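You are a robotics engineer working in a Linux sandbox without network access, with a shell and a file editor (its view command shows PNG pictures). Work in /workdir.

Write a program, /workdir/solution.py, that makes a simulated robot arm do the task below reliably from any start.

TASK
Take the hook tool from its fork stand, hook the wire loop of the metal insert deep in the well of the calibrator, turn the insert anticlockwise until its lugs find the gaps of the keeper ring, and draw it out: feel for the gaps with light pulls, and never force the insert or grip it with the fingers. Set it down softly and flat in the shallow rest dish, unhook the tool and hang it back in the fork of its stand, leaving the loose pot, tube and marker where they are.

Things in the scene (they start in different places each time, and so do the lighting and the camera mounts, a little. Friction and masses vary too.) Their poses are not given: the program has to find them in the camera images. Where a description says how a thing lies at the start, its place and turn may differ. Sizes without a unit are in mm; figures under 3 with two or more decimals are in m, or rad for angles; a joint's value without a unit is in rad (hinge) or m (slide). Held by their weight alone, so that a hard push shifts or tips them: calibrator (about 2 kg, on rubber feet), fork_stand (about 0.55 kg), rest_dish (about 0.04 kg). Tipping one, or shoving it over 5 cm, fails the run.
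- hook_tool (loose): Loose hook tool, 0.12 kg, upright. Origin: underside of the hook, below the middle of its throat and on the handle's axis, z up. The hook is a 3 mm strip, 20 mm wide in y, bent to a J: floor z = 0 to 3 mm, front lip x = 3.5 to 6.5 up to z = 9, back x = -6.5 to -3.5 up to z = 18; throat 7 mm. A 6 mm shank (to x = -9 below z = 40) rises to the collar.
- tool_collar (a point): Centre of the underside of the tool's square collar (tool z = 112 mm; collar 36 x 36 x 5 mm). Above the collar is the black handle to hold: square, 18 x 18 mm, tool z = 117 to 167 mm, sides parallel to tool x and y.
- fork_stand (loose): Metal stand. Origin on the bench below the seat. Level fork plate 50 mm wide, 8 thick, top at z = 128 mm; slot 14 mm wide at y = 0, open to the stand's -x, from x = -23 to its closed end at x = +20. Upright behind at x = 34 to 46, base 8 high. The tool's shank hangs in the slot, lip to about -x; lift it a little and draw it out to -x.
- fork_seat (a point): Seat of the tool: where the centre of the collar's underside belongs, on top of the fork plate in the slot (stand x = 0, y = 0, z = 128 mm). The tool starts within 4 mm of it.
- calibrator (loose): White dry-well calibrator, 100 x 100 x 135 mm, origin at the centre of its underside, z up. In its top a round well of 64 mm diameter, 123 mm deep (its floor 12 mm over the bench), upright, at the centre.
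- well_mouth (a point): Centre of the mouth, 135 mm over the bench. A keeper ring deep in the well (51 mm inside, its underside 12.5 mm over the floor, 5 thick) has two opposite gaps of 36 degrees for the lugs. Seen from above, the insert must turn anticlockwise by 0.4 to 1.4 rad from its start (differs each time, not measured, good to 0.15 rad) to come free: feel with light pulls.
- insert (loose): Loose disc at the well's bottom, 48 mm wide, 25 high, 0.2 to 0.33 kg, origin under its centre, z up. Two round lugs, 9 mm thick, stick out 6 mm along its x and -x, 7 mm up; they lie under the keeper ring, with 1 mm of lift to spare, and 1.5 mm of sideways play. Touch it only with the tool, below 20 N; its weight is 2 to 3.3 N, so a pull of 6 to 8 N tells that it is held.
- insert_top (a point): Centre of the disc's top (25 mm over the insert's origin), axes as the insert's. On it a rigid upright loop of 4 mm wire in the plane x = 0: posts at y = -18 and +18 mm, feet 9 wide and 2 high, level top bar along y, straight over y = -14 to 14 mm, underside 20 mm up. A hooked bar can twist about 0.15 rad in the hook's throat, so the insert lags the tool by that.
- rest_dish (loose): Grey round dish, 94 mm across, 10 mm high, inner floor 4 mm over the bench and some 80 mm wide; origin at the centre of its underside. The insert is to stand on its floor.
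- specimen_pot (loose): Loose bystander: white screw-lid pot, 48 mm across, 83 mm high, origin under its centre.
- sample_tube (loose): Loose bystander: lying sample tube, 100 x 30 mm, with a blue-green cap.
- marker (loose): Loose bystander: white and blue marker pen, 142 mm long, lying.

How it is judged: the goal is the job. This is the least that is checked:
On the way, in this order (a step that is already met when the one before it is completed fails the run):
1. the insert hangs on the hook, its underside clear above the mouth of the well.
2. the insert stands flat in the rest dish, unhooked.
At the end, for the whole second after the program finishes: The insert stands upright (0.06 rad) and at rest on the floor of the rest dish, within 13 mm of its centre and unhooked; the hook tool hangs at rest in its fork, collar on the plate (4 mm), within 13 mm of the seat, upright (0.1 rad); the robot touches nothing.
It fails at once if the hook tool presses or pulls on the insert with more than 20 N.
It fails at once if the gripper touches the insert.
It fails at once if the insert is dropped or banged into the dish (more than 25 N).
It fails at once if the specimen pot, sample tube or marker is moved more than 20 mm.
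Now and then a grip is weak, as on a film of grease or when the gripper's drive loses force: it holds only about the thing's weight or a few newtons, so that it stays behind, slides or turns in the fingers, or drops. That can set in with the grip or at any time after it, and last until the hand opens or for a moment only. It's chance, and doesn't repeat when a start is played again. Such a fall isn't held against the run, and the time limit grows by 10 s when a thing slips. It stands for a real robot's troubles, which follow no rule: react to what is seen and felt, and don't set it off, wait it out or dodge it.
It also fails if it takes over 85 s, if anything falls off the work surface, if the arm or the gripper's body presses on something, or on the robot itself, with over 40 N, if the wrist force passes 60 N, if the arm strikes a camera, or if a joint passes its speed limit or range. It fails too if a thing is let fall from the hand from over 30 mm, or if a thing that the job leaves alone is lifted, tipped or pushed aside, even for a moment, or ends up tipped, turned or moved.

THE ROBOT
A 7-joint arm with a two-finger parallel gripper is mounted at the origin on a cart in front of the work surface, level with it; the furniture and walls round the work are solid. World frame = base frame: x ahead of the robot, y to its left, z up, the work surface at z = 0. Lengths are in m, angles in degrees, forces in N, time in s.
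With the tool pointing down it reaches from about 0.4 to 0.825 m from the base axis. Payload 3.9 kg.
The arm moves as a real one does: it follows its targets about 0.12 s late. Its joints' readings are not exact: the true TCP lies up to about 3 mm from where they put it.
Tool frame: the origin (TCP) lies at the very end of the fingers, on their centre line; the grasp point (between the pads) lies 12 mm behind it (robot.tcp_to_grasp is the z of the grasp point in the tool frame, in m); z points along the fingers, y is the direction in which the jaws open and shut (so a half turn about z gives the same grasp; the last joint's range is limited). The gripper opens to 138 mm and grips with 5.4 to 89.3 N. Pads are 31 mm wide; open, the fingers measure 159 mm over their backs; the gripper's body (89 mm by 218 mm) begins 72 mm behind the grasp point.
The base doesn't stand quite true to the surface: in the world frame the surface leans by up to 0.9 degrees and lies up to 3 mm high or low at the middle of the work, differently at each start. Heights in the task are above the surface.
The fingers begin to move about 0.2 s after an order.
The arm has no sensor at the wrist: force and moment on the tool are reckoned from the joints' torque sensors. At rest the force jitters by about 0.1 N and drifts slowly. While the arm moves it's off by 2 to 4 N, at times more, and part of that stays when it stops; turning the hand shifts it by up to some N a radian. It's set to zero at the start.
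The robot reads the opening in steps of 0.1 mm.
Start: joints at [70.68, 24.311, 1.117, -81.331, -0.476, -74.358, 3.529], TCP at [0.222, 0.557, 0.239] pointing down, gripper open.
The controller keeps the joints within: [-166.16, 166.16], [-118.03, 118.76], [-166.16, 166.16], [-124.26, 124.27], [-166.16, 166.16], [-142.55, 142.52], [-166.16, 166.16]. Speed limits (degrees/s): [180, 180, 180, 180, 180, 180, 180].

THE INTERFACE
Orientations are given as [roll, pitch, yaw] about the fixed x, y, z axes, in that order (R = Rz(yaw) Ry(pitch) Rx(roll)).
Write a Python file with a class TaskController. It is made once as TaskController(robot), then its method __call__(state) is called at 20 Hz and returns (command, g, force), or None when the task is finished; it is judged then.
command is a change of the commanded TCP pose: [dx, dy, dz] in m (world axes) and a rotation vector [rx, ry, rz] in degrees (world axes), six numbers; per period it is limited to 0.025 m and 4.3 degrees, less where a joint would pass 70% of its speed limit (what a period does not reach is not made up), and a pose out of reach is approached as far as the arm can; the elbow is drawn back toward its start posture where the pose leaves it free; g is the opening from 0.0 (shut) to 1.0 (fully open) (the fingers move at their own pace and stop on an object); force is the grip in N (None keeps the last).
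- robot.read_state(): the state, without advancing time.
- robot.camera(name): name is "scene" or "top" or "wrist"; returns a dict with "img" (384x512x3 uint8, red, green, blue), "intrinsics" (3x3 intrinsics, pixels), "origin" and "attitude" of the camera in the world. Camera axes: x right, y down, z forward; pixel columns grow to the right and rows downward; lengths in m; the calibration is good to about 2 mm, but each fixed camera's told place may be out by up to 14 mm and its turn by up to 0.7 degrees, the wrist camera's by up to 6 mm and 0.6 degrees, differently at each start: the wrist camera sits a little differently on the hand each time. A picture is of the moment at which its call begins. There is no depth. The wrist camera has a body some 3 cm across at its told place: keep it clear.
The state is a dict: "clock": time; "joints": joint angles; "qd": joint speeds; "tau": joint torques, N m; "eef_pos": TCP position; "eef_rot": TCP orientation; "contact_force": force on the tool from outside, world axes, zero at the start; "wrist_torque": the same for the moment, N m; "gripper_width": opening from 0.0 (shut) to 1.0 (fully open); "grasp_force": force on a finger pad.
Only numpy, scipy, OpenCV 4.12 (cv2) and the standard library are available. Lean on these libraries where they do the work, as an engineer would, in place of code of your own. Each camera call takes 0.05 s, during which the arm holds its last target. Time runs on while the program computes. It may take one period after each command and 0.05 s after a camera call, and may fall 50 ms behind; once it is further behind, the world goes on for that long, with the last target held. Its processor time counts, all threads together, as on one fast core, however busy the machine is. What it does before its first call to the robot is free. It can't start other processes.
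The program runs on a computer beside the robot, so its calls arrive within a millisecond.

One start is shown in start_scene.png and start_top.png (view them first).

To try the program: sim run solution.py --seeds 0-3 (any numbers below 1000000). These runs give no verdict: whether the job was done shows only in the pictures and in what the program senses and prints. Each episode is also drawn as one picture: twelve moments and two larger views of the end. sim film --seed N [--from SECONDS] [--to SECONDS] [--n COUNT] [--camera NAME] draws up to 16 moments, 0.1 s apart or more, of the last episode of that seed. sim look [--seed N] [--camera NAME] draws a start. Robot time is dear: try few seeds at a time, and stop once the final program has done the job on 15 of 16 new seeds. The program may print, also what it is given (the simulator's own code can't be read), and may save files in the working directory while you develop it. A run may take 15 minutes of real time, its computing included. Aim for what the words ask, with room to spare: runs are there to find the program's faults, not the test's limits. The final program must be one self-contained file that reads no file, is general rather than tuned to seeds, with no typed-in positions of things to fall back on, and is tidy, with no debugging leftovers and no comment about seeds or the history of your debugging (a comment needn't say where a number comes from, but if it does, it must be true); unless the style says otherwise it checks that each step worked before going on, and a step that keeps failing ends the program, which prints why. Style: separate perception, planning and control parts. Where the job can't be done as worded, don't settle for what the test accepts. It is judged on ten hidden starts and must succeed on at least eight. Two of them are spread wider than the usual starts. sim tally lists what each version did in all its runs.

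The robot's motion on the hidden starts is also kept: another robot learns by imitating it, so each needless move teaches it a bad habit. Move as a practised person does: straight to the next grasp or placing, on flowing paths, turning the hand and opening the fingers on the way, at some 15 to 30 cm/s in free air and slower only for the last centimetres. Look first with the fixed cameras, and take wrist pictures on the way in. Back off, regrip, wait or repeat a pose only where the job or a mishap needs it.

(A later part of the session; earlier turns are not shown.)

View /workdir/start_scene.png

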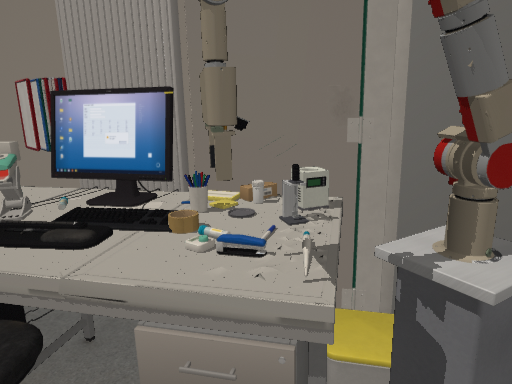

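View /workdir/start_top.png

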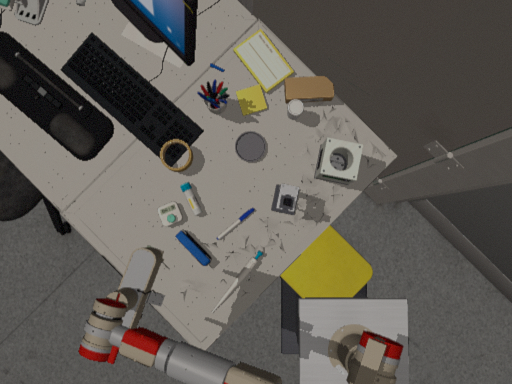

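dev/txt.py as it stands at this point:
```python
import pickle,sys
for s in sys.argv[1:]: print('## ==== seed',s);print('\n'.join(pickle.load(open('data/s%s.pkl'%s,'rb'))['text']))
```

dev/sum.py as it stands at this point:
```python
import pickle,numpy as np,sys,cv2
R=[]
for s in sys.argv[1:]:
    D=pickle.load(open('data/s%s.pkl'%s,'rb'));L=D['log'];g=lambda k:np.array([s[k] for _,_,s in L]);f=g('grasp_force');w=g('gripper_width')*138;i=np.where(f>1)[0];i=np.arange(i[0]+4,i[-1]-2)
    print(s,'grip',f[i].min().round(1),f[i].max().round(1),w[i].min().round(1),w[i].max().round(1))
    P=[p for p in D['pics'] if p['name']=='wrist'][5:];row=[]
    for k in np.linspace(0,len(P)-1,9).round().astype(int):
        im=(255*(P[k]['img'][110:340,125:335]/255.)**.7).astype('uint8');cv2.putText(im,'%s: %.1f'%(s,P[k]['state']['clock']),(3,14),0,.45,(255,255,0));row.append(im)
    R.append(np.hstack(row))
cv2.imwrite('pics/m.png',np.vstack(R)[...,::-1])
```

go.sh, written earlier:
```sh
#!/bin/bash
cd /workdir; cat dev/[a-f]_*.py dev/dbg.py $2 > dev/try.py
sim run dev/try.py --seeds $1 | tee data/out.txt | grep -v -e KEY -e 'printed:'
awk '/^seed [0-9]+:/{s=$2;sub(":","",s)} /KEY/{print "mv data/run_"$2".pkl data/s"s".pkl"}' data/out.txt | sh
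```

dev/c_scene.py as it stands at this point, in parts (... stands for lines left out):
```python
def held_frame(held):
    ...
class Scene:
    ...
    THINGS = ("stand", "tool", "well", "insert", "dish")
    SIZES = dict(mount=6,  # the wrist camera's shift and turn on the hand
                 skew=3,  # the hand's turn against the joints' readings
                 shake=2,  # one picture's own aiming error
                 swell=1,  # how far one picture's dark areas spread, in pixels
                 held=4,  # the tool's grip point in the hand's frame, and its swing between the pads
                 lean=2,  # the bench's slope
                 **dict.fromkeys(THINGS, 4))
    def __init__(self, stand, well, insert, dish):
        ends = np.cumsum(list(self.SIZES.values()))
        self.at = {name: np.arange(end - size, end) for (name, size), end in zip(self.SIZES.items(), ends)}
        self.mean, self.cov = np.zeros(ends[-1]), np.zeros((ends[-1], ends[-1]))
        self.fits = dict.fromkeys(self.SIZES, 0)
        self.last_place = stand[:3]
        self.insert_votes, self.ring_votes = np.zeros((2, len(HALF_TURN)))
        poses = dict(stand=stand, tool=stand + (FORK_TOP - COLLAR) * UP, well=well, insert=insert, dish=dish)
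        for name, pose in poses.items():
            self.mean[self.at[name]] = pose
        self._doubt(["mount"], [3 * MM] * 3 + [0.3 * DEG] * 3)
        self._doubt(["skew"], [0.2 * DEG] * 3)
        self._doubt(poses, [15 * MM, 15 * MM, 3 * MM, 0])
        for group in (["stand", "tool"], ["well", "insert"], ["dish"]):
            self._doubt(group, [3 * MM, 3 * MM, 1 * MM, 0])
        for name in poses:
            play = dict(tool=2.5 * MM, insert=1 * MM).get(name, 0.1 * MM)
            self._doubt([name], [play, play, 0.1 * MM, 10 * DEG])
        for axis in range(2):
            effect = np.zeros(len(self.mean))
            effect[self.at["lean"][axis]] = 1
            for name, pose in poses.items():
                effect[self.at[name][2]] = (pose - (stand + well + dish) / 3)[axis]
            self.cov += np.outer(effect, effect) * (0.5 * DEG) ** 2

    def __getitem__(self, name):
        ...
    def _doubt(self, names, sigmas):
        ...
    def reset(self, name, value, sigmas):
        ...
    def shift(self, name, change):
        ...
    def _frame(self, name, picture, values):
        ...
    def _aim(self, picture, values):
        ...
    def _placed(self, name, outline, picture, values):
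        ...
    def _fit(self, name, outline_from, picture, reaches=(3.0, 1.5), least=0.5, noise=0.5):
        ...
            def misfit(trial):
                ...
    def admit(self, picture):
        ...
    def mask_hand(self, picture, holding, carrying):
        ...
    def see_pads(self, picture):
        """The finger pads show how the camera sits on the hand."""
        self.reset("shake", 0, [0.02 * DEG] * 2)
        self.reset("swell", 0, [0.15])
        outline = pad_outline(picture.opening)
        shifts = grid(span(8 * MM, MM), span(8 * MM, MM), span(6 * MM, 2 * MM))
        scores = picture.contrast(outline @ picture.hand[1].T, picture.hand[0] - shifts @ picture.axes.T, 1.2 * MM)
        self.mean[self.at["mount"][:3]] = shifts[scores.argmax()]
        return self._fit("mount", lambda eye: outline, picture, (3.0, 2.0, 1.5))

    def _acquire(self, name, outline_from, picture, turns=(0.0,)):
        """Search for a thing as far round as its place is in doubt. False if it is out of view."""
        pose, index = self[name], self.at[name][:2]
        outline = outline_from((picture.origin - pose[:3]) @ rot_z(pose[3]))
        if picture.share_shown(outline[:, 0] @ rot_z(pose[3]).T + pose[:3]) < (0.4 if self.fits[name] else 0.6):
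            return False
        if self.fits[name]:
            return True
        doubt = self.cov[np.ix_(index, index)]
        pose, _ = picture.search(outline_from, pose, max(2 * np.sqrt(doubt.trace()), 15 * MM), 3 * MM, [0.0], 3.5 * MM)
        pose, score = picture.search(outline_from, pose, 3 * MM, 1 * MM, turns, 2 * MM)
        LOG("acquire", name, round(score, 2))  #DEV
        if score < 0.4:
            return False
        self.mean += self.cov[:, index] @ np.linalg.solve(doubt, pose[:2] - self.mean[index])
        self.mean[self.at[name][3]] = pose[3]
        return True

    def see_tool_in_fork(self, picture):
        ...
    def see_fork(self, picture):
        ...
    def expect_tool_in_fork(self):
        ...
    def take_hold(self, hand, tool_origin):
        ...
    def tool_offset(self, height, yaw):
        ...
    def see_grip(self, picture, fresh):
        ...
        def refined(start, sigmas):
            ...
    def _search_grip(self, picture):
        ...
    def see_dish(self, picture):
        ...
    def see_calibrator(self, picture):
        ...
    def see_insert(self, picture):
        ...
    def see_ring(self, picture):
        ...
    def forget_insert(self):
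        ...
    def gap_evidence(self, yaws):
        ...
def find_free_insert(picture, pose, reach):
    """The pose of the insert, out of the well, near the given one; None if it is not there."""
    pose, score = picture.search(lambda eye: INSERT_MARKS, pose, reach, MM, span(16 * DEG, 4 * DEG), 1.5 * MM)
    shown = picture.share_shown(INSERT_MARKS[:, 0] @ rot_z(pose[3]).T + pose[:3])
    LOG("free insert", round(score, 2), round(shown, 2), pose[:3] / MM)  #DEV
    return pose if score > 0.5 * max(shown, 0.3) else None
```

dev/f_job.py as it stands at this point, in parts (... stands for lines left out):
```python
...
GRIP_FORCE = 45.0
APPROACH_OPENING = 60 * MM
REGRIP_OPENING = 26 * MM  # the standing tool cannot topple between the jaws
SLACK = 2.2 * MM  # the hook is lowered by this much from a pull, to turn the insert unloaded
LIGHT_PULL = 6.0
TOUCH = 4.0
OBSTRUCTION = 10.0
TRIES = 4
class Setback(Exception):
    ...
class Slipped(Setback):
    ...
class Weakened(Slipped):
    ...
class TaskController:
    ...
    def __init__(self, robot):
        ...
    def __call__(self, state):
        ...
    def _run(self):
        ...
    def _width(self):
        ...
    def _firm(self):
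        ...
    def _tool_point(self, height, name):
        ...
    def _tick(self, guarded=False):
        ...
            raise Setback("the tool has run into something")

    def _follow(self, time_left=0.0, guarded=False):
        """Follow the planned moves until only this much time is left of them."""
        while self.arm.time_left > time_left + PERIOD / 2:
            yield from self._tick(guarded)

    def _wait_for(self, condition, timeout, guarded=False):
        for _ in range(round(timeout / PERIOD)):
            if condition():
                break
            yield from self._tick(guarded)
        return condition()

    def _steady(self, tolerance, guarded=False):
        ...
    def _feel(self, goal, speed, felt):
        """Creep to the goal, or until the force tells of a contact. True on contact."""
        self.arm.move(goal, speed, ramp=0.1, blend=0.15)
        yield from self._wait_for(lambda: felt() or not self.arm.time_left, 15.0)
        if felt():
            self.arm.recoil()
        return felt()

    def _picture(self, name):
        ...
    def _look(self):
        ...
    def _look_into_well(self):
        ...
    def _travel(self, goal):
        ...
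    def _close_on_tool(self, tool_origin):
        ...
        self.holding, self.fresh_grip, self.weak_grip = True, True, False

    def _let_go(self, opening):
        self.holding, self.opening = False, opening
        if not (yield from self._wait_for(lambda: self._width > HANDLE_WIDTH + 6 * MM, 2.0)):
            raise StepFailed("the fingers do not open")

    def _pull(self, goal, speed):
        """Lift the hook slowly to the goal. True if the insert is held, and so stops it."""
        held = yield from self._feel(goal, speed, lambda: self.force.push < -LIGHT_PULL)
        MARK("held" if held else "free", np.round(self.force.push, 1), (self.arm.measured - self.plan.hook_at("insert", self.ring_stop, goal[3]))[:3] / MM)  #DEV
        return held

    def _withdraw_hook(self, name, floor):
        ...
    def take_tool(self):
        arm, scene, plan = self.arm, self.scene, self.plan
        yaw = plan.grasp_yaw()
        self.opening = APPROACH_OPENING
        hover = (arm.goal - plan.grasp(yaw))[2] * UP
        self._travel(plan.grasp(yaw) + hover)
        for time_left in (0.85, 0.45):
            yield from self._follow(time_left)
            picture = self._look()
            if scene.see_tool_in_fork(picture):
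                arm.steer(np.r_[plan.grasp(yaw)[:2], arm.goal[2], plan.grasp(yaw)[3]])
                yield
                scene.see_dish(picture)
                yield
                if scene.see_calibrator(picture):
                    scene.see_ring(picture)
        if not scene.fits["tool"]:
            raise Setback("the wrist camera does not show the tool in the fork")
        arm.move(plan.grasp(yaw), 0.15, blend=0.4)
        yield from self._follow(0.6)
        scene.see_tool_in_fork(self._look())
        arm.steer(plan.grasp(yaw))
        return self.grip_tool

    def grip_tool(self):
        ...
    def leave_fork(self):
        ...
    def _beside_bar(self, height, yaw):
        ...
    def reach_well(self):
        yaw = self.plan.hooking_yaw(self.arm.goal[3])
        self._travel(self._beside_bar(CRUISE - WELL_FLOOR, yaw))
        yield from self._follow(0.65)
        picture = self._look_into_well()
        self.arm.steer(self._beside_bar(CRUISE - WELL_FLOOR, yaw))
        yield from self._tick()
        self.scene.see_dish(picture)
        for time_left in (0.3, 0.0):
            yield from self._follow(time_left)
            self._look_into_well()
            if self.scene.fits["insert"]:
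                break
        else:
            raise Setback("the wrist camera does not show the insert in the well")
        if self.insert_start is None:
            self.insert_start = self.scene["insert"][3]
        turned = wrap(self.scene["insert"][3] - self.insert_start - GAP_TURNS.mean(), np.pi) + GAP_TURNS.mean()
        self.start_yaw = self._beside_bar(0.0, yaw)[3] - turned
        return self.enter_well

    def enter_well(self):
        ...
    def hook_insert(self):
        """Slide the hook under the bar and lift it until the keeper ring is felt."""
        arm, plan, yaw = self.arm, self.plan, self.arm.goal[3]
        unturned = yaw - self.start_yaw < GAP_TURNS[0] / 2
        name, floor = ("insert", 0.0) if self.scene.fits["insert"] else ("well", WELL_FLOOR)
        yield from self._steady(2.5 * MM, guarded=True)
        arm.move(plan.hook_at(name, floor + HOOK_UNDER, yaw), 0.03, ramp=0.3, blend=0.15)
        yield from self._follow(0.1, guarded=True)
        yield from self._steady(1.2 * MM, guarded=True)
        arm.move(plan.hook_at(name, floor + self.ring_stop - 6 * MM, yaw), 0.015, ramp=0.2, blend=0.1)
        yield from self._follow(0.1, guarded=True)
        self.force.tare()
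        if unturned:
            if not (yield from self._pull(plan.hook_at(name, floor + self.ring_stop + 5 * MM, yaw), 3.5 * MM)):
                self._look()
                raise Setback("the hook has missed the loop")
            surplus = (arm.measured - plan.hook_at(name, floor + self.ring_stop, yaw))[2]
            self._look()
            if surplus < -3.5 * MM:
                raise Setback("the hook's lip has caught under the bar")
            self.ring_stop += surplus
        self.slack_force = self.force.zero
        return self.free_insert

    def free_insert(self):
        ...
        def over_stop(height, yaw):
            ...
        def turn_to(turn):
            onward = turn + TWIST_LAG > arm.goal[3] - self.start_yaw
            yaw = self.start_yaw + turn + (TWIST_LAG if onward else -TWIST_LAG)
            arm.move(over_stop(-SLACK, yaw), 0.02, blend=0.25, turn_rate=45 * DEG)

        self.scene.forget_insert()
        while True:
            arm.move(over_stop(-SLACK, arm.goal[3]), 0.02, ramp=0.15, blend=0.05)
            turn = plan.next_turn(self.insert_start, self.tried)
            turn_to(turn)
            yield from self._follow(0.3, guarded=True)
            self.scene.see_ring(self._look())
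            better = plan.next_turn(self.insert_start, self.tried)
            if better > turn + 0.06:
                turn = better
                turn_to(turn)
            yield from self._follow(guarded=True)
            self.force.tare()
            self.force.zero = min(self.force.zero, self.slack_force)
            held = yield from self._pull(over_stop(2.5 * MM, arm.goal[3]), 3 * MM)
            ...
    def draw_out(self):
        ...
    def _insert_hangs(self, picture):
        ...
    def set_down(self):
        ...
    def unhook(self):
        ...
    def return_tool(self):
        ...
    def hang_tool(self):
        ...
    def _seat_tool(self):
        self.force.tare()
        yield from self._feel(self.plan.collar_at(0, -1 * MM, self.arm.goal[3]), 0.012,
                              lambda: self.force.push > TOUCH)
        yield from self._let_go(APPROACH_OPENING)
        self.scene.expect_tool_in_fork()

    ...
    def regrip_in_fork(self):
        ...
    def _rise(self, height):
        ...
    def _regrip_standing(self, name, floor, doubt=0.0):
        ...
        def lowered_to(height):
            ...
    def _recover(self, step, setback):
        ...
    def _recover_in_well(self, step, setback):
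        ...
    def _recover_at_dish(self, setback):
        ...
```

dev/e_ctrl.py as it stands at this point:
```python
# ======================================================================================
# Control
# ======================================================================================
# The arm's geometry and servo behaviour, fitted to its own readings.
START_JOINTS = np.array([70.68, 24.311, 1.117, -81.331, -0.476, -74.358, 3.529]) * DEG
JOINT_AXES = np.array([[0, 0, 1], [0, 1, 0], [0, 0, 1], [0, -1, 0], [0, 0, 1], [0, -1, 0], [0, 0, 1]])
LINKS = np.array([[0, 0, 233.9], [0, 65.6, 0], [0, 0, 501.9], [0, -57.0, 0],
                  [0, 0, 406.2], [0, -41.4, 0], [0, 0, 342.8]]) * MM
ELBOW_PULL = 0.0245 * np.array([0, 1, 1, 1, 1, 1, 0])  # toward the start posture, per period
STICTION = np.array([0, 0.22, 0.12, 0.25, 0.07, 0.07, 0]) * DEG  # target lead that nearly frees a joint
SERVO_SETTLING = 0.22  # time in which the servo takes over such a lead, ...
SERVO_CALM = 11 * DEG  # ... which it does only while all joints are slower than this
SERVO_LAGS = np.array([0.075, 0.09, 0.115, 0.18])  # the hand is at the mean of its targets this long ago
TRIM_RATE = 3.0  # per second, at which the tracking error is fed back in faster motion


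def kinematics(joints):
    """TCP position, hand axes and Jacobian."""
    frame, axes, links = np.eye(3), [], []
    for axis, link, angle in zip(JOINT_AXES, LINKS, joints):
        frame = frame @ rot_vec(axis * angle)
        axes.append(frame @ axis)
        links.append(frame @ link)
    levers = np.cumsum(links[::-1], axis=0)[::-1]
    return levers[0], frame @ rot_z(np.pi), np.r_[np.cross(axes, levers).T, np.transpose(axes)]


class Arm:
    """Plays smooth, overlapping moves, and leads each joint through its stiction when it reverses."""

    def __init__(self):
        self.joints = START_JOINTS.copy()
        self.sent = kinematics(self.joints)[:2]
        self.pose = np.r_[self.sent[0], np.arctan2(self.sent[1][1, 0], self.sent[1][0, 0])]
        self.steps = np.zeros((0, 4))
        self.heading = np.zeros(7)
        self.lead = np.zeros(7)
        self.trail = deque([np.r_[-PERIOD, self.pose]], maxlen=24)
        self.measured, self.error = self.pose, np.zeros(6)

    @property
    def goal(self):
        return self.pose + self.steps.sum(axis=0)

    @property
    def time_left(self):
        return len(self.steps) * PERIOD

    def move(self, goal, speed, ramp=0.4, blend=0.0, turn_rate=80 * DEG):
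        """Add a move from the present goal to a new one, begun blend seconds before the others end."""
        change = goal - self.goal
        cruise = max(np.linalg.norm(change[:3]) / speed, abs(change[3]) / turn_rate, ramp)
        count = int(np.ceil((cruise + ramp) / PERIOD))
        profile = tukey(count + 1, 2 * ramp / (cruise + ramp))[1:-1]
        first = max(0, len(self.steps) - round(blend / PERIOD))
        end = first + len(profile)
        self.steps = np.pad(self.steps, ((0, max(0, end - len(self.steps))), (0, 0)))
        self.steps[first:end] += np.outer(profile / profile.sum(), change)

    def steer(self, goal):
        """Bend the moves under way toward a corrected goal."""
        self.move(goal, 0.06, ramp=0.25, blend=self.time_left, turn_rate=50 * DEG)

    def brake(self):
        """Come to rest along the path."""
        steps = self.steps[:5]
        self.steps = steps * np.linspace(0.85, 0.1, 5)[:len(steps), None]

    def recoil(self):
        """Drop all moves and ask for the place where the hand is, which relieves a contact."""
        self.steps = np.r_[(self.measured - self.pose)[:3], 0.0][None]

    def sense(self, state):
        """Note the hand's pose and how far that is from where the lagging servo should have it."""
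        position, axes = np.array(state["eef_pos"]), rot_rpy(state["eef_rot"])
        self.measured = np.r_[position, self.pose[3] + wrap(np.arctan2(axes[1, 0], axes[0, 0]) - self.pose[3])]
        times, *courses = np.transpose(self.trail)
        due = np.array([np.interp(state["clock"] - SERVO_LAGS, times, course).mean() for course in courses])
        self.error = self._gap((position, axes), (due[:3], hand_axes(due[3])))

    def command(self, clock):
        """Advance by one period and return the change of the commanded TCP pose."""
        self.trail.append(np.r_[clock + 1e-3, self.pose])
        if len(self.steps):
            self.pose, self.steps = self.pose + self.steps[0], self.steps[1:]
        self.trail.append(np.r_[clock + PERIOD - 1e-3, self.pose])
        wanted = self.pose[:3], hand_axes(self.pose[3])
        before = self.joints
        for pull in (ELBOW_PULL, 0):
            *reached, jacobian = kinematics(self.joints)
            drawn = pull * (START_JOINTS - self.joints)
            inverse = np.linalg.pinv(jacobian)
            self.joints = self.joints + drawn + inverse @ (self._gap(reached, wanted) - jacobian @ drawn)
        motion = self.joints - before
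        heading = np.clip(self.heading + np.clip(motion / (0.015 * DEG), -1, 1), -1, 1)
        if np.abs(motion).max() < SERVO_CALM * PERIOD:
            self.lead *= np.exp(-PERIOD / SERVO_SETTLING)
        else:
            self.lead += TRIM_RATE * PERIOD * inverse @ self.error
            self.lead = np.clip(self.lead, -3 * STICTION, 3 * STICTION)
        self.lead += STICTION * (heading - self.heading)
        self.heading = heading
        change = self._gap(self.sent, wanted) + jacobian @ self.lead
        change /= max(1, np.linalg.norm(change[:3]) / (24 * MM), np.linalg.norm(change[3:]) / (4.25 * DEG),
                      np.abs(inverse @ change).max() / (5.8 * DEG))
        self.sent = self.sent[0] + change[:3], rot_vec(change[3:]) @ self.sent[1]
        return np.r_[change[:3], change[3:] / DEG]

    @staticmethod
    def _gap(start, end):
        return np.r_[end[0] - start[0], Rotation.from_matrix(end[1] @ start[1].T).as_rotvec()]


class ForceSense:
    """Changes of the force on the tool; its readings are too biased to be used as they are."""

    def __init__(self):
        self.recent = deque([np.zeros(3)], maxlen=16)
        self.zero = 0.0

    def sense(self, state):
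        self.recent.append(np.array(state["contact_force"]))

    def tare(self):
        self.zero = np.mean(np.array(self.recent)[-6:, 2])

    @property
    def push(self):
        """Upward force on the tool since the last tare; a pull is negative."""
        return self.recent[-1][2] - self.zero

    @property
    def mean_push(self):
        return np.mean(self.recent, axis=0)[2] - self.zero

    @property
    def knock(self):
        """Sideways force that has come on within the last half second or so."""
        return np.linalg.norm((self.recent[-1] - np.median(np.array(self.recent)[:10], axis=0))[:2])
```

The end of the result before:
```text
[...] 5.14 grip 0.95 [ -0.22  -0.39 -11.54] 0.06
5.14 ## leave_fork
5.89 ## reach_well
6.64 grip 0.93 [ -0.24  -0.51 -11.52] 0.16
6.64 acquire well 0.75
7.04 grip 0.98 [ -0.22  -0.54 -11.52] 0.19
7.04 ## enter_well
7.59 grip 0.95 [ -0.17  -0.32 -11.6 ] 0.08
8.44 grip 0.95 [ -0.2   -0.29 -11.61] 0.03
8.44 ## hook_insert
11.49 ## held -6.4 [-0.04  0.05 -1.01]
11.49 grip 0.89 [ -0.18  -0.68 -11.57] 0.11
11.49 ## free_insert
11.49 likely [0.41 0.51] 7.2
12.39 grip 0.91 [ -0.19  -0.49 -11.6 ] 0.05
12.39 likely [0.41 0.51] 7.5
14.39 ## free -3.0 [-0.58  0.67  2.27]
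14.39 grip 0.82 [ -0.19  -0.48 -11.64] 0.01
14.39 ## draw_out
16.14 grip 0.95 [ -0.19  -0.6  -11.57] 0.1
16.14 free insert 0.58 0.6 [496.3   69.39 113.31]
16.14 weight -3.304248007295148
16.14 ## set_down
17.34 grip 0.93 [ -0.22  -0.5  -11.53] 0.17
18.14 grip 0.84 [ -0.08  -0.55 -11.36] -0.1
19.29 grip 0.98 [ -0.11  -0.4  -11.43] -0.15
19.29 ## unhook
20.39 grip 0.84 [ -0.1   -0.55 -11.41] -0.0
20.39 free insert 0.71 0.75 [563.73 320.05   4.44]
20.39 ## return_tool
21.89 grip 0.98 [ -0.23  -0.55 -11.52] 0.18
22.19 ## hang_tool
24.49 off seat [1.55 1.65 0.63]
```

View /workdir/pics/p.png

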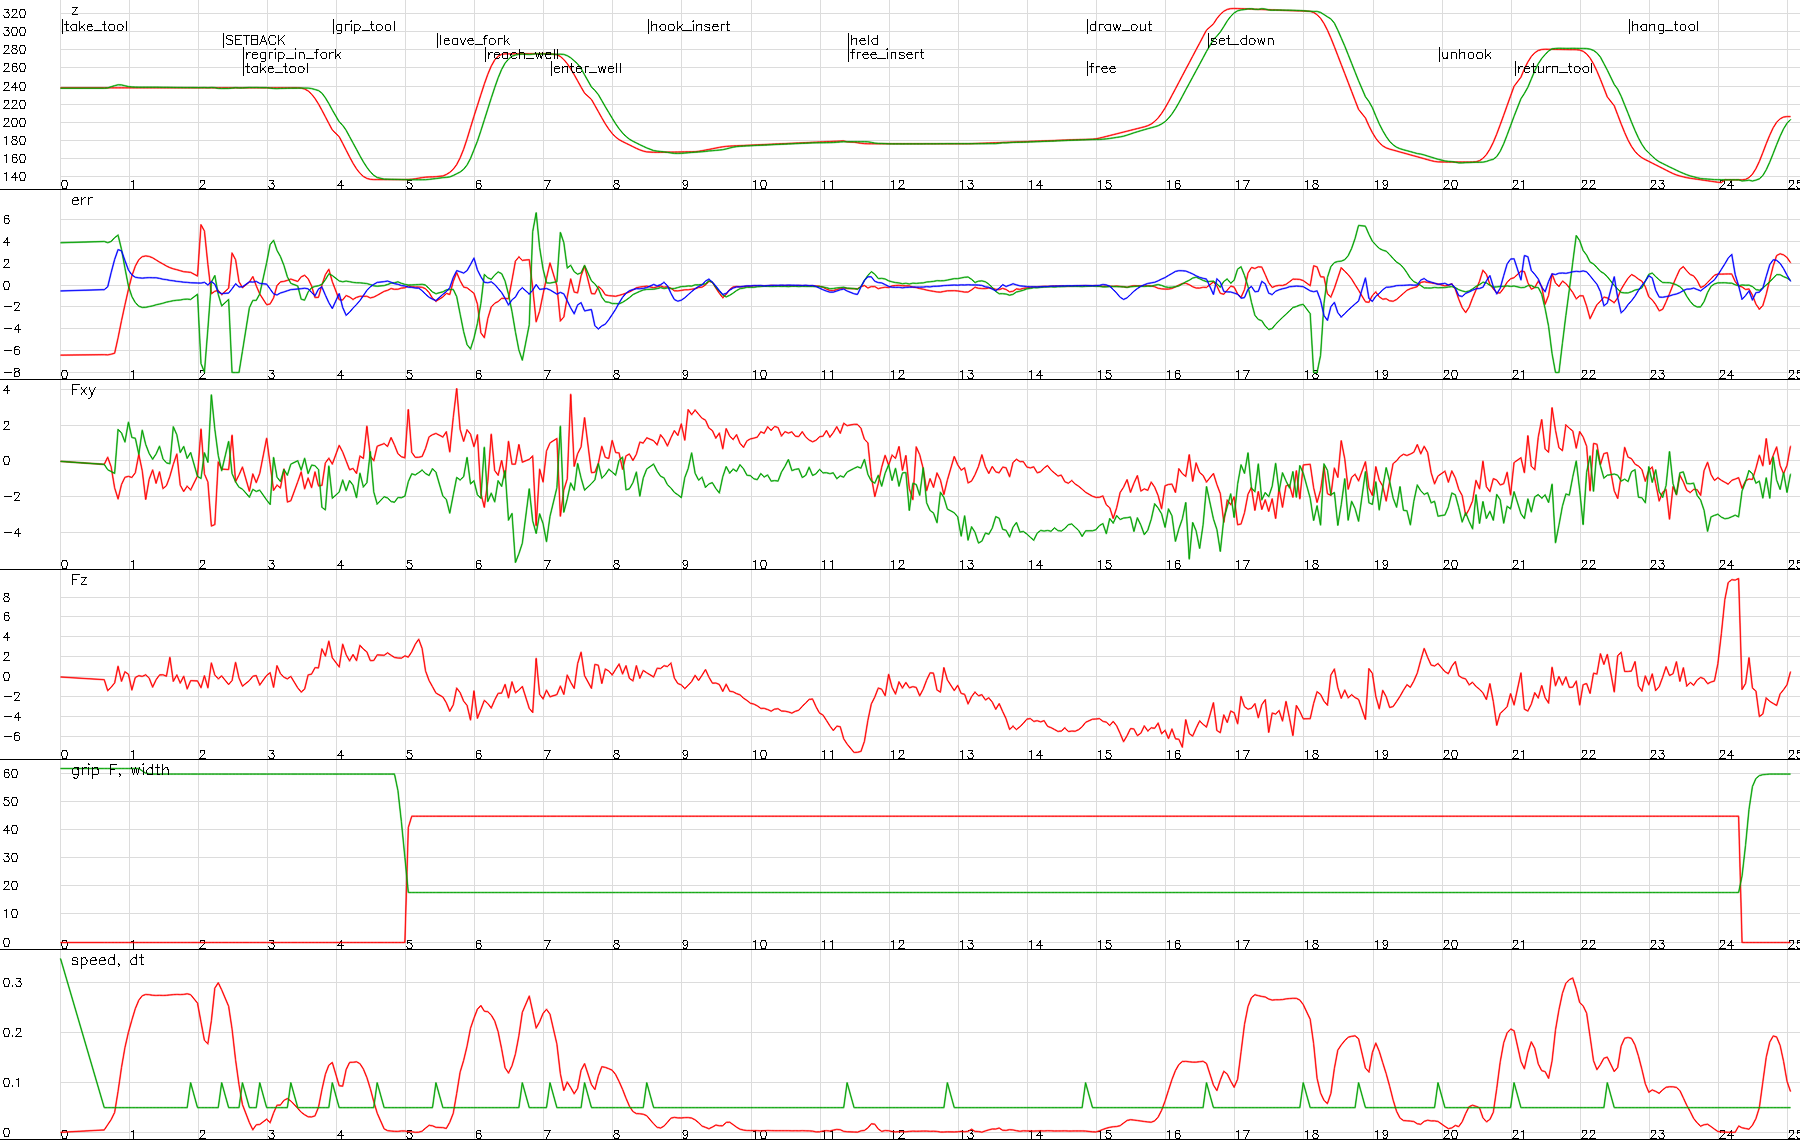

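```bash
cd /workdir; export OMP_NUM_THREADS=1; cat > dev/ed.py <<'E'
class F:
    def __init__(s,n): s.n='/workdir/dev/%s.py'%n; s.s=open(s.n).read()
    def rep(s,a,b):
        assert a in s.s,a; s.s=s.s.replace(a,b); s.save()
    def sub(s,a,b,new):
        i=s.s.index(a);j=s.s.index(b,i) if b else len(s.s);s.s=s.s[:i]+new+s.s[j:]; s.save()
    def save(s): open(s.n,'w').write(s.s)
E
cd dev; python3 - <<'E'
from ed import F
c=F('c_scene')
c.rep('''        outline = pad_outline(picture.opening)
''','''        self.first_view = picture
        outline = pad_outline(picture.opening)
''')
c.rep("        self.last_place = stand[:3]\n","        self.first_view, self.last_place = None, stand[:3]\n")
c.rep("    def _acquire(",'''    def in_view(self, name, height, hand):
        """Whether, with the hand at this pose, the wrist camera sees a thing beyond the fingertips."""
        view = self.first_view
        tcp, axes = view.hand
        offset = (self[name] + height * UP - hand)[:3] @ hand_axes(hand[3])
        (column, row), (_, tips) = view.project(np.array([tcp + axes @ offset, tcp]))
        return 50 < column < view.grey.shape[1] - 50 and 40 < row < tips

    def _acquire(''')
j=F('f_job')
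j.sub("        for time_left in (0.85, 0.45):","        arm.move(plan.grasp(yaw), 0.15",'''        for time_left in (0.9, 0.45, 0.0):
            yield from self._follow_into_view("stand", FORK_TOP, time_left)
            picture = self._look()
            if scene.see_tool_in_fork(picture):
                arm.steer(np.r_[plan.grasp(yaw)[:2], arm.goal[2], plan.grasp(yaw)[3]])
                yield
                scene.see_dish(picture)
                yield
                if scene.see_calibrator(picture):
                    scene.see_ring(picture)
                if arm.time_left < 0.6:
                    break
        if not scene.fits["tool"]:
            raise Setback("the wrist camera does not show the tool in the fork")
''')
j.rep("    def _wait_for(",'''    def _follow_into_view(self, name, height, time_left):
        """Follow the moves likewise, and further if the wrist camera does not yet see the thing."""
        yield from self._follow(time_left)
        yield from self._wait_for(lambda: self.scene.in_view(name, height, self.arm.measured), self.arm.time_left)

    def _wait_for(''')
j.sub("        yield from self._follow(0.65)\n        picture = self._look_into","        if self.insert_start is None",'''        for time_left in (0.7, 0.3, 0.0):
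            yield from self._follow_into_view("well", WELL_MOUTH, time_left)
            picture = self._look_into_well()
            if self.scene.fits["insert"] and self.arm.time_left < 0.5:
                break
            self.arm.steer(self._beside_bar(CRUISE - WELL_FLOOR, yaw))
            yield from self._tick()
            self.scene.see_dish(picture)
        if not self.scene.fits["insert"]:
            raise Setback("the wrist camera does not show the insert in the well")
''')
j.sub("        if unturned:\n","        self.slack_force = self.force.zero",'''        held = yield from self._pull(plan.hook_at(name, floor + self.ring_stop - 3 * MM, yaw), 5 * MM)
        if not held:
            self.force.tare(limit=2.0)
            held = unturned and (yield from self._pull(plan.hook_at(name, floor + self.ring_stop + 5 * MM, yaw)))
        if unturned or held:
            surplus = (arm.measured - plan.hook_at(name, floor + self.ring_stop, yaw))[2]
            self._look()
            if not held:
                raise Setback("the hook has missed the loop")
            if surplus < -4 * MM:
                raise Setback("the hook's lip has caught under the bar")
            self.ring_stop += surplus
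''')
j.rep("def _pull(self, goal, speed):","def _pull(self, goal, speed=3 * MM):")
j.rep("arm.goal[3]), 3 * MM)","arm.goal[3]))")
j.rep("felt() or not self.arm.time_left, 15.0","felt() or self.arm.time_left < 1.5 * PERIOD, 15.0")
j.rep("-1 * MM, self.arm.goal[3]), 0.012,","-0.5 * MM, self.arm.goal[3]), 0.01,")
j.rep("self.slack_force)\n","self.slack_force + 0.5)\n")
e=F('e_ctrl')
e.rep('''    def tare(self):
        self.zero = np.mean(np.array(self.recent)[-6:, 2])''','''    def tare(self, limit=np.inf):
        self.zero += np.clip(np.mean(np.array(self.recent)[-5:, 2]) - self.zero, -limit, limit)''')
E
cd ..; cat > dev/brief.sh <<'E'
cd /workdir; python3 dev/txt.py $@ | grep -e ==== -e '## held' -e '## free ' -e SETB -e far -e 'free insert' -e 'off seat' | awk '/====/{printf "\n"} {printf "%s | ", $0}' | sed 's/## //g; s/  */ /g'; echo; python3 dev/sum.py $@ | paste -s
E
dev/go.sh 7-14 | grep -v drawn; sh dev/brief.sh $(seq 7 14)
```

View /workdir/pics/m.png

```text
seed 7: ran (25.03 s, 0.48 s of it while the program computed)
  peaks (forces smoothed over 0.04 s; joint_speed as a share of its limit): {'wrist_N': 9.6, 'joint_speed': 0.33}
    Done: the insert stands in the dish and the tool hangs in its fork.
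seed 8: ran (30.07 s, 0.47 s of it while the program computed)
  peaks (forces smoothed over 0.04 s; joint_speed as a share of its limit): {'wrist_N': 8.59, 'joint_speed': 0.35}
    leave_fork: the grip has lost its force
    Done: the insert stands in the dish and the tool hangs in its fork.
seed 9: ran (26.67 s, 0.47 s of it while the program computed)
  peaks (forces smoothed over 0.04 s; joint_speed as a share of its limit): {'wrist_N': 9.99, 'joint_speed': 0.38}
    Done: the insert stands in the dish and the tool hangs in its fork.
seed 10: ran (26.73 s, 0.48 s of it while the program computed)
  peaks (forces smoothed over 0.04 s; joint_speed as a share of its limit): {'wrist_N': 9.59, 'joint_speed': 0.36}
    Done: the insert stands in the dish and the tool hangs in its fork.
seed 11: ran (29.13 s, 0.48 s of it while the program computed)
  peaks (forces smoothed over 0.04 s; joint_speed as a share of its limit): {'wrist_N': 7.93, 'joint_speed': 0.4}
    grip_tool: the tool has moved in the fingers
    Done: the insert stands in the dish and the tool hangs in its fork.
seed 12: ran (26.87 s, 0.53 s of it while the program computed)
  peaks (forces smoothed over 0.04 s; joint_speed as a share of its limit): {'wrist_N': 9.83, 'joint_speed': 0.29}
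    Done: the insert stands in the dish and the tool hangs in its fork.
seed 13: ran (25.75 s, 0.5 s of it while the program computed)
  peaks (forces smoothed over 0.04 s; joint_speed as a share of its limit): {'wrist_N': 8.91, 'joint_speed': 0.35}
    Done: the insert stands in the dish and the tool hangs in its fork.
seed 14: ran (26.47 s, 0.53 s of it while the program computed)
  peaks (forces smoothed over 0.04 s; joint_speed as a share of its limit): {'wrist_N': 8.0, 'joint_speed': 0.47}
    Done: the insert stands in the dish and the tool hangs in its fork.
8 run

==== seed 7 | 7.78 far 0.89 [ 0.03 -0.63 -12.23] -0.45 | 9.58 free 0.2 [ 0.11 -0.06 -3.6 ] | 10.43 held -6.7 [ 0.04 0.09 -1.6 ] | 10.43 far 0.82 [ 0.4 -0.58 -12.97] -0.67 | 13.63 free -0.8 [-0.73 -0.06 2.08] | 15.48 free insert 0.56 0.56 [581.12 221.26 112.95] | 19.33 free insert 0.71 0.71 [575.46 361.91 4.65] | 23.68 off seat [ 1.38 -1.16 0.18] | 
==== seed 8 | 5.22 SETBACK the grip has lost its force | 5.78 far 0.98 [ 1.04 -0.5 -9.91] -0.15 | 14.07 free 0.0 [-0.04 -0.09 -3.61] | 15.12 held -6.2 [-0.43 -0.08 -1.2 ] | 18.27 free -2.9 [-0.08 -0.82 2.09] | 20.07 free insert 0.54 0.62 [544.52 102.25 110.86] | 24.27 free insert 0.62 0.71 [589.97 351.43 0.69] | 28.73 off seat [-0.47 2.23 -0.69] | 
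==== seed 9 | 8.82 far 0.84 [ -0.56 -0.32 -11.85] 0.04 | 10.72 free -0.8 [ 0. -0.09 -3.65] | 12.62 held -6.0 [-0.57 -0.03 0.97] | 13.62 far 0.59 [ 0.31 -0.35 -13.73] -0.79 | 15.57 free -2.3 [0.67 1.33 2.07] | 15.57 far 0.59 [ 0.37 -0.35 -13.86] -0.81 | 17.27 far 0.77 [ -0.45 -0.33 -12.03] -0.13 | 17.27 free insert 0.57 0.65 [652.63 91.56 110.11] | 21.37 free insert 0.73 0.81 [537.24 281.44 1.94] | 25.32 off seat [ 2.78 -1.28 1.68] | 
==== seed 10 | 5.08 far 0.75 [ 0.18 -0.04 -13.4 ] -0.33 | 10.13 free 1.5 [-0.02 -0.09 -3.68] | 11.18 held -6.7 [-0.34 -0.07 -1.35] | 12.73 far 0.8 [ -0.38 -0.34 -12.14] 0.24 | 14.68 free -3.5 [-0.35 -0.18 2.08] | 16.48 free insert 0.56 0.65 [539.45 247.21 112.99] | 20.73 free insert 0.73 0.79 [552.38 -11.04 0.94] | 25.38 off seat [ 1.61 -0.39 -0.22] | 
==== seed 11 | 4.73 far 0.68 [ 0.38 -0.21 0.47] 4.76 | 4.73 SETBACK the tool has moved in the fingers | 4.83 far 0.82 [ 5.59 -0.53 -11.98] -0.52 | 9.23 far 0.84 [ 0.66 -0.14 -12.35] -1.21 | 12.83 free -2.4 [-0.23 -0.01 -3.8 ] | 13.88 held -6.7 [-0.3 -0.17 -1.22] | 13.88 far 0.73 [ 0.45 -0.35 -11.74] -0.66 | 15.53 far 0.86 [ 0.93 -0.12 -12.73] -1.3 | 17.48 free -3.7 [-1.11 0.04 2.06] | 19.28 free insert 0.58 0.62 [470.52 357.16 108.66] | 23.63 free insert 0.57 0.6 [651.71 135.25 0.54] | 25.13 far 0.7 [ 0.99 -0.49 -12.96] -1.22 | 27.78 off seat [ 0.2 0.19 -1.35] | 
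==== seed 12 | 4.72 far 0.8 [ 0.86 -0.41 -13.6 ] 0.21 | 10.32 free -2.7 [-0.02 -0.13 -3.7 ] | 12.28 held -6.0 [-0.43 -0.13 1.37] | 13.28 far 0.84 [ 0.8 -0.45 -11.38] 0.0 | 15.22 free -2.9 [-1.31 -0.23 2.08] | 16.93 free insert 0.6 0.65 [600.12 213.61 115.17] | 20.93 free insert 0.78 0.85 [504.6 377.01 4.48] | 25.52 off seat [1.36 0.62 0.69] | 
==== seed 13 | 4.85 far 0.73 [ 0.41 -0.46 -13. ] -0.3 | 10.25 free 0.9 [ 0.06 -0.03 -3.63] | 11.35 held -6.6 [-0.57 -0.44 -0.96] | 11.35 far 0.73 [ 0.02 -0.5 -12.07] 0.01 | 12.30 far 0.8 [ -0.33 -0.59 -11.54] -0.09 | 14.25 free -3.0 [-1.09 -0.66 2.09] | 14.25 far 0.73 [ -0.11 -0.52 -11.85] 0.06 | 16.05 free insert 0.57 0.65 [442.81 386.88 112.85] | 20.30 free insert 0.79 0.92 [590.73 172.19 1. ] | 24.40 off seat [1.5 0.34 0.26] | 
==== seed 14 | 4.97 far 0.7 [ 0.69 -0.2 -14.23] -0.44 | 6.38 far 0.8 [ 0.1 -0.6 -12.97] 0.03 | 10.12 free -0.7 [ 0.01 -0.06 -3.63] | 11.38 held -6.4 [-0.07 0.01 -0.27] | 15.03 free -4.0 [-0.46 0.27 2.1 ] | 15.03 far 0.8 [ 0.31 -0.51 -13.51] -0.14 | 16.77 free insert 0.56 0.62 [517.35 174.73 112.84] | 20.68 free insert 0.73 0.79 [628.77 279.85 3.68] | 25.12 off seat [1.63 0.21 2.06] | 
7 grip 44.9 45.0 17.8 17.8	8 grip 0.0 45.1 17.8 60.0	9 grip 44.9 44.9 17.8 17.8	10 grip 44.8 44.9 17.8 17.8	11 grip 0.0 45.0 17.8 60.0	12 grip 27.4 45.0 17.8 17.9	13 grip 44.9 44.9 17.8 17.8	14 grip 45.0 45.0 17.8 17.8
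```

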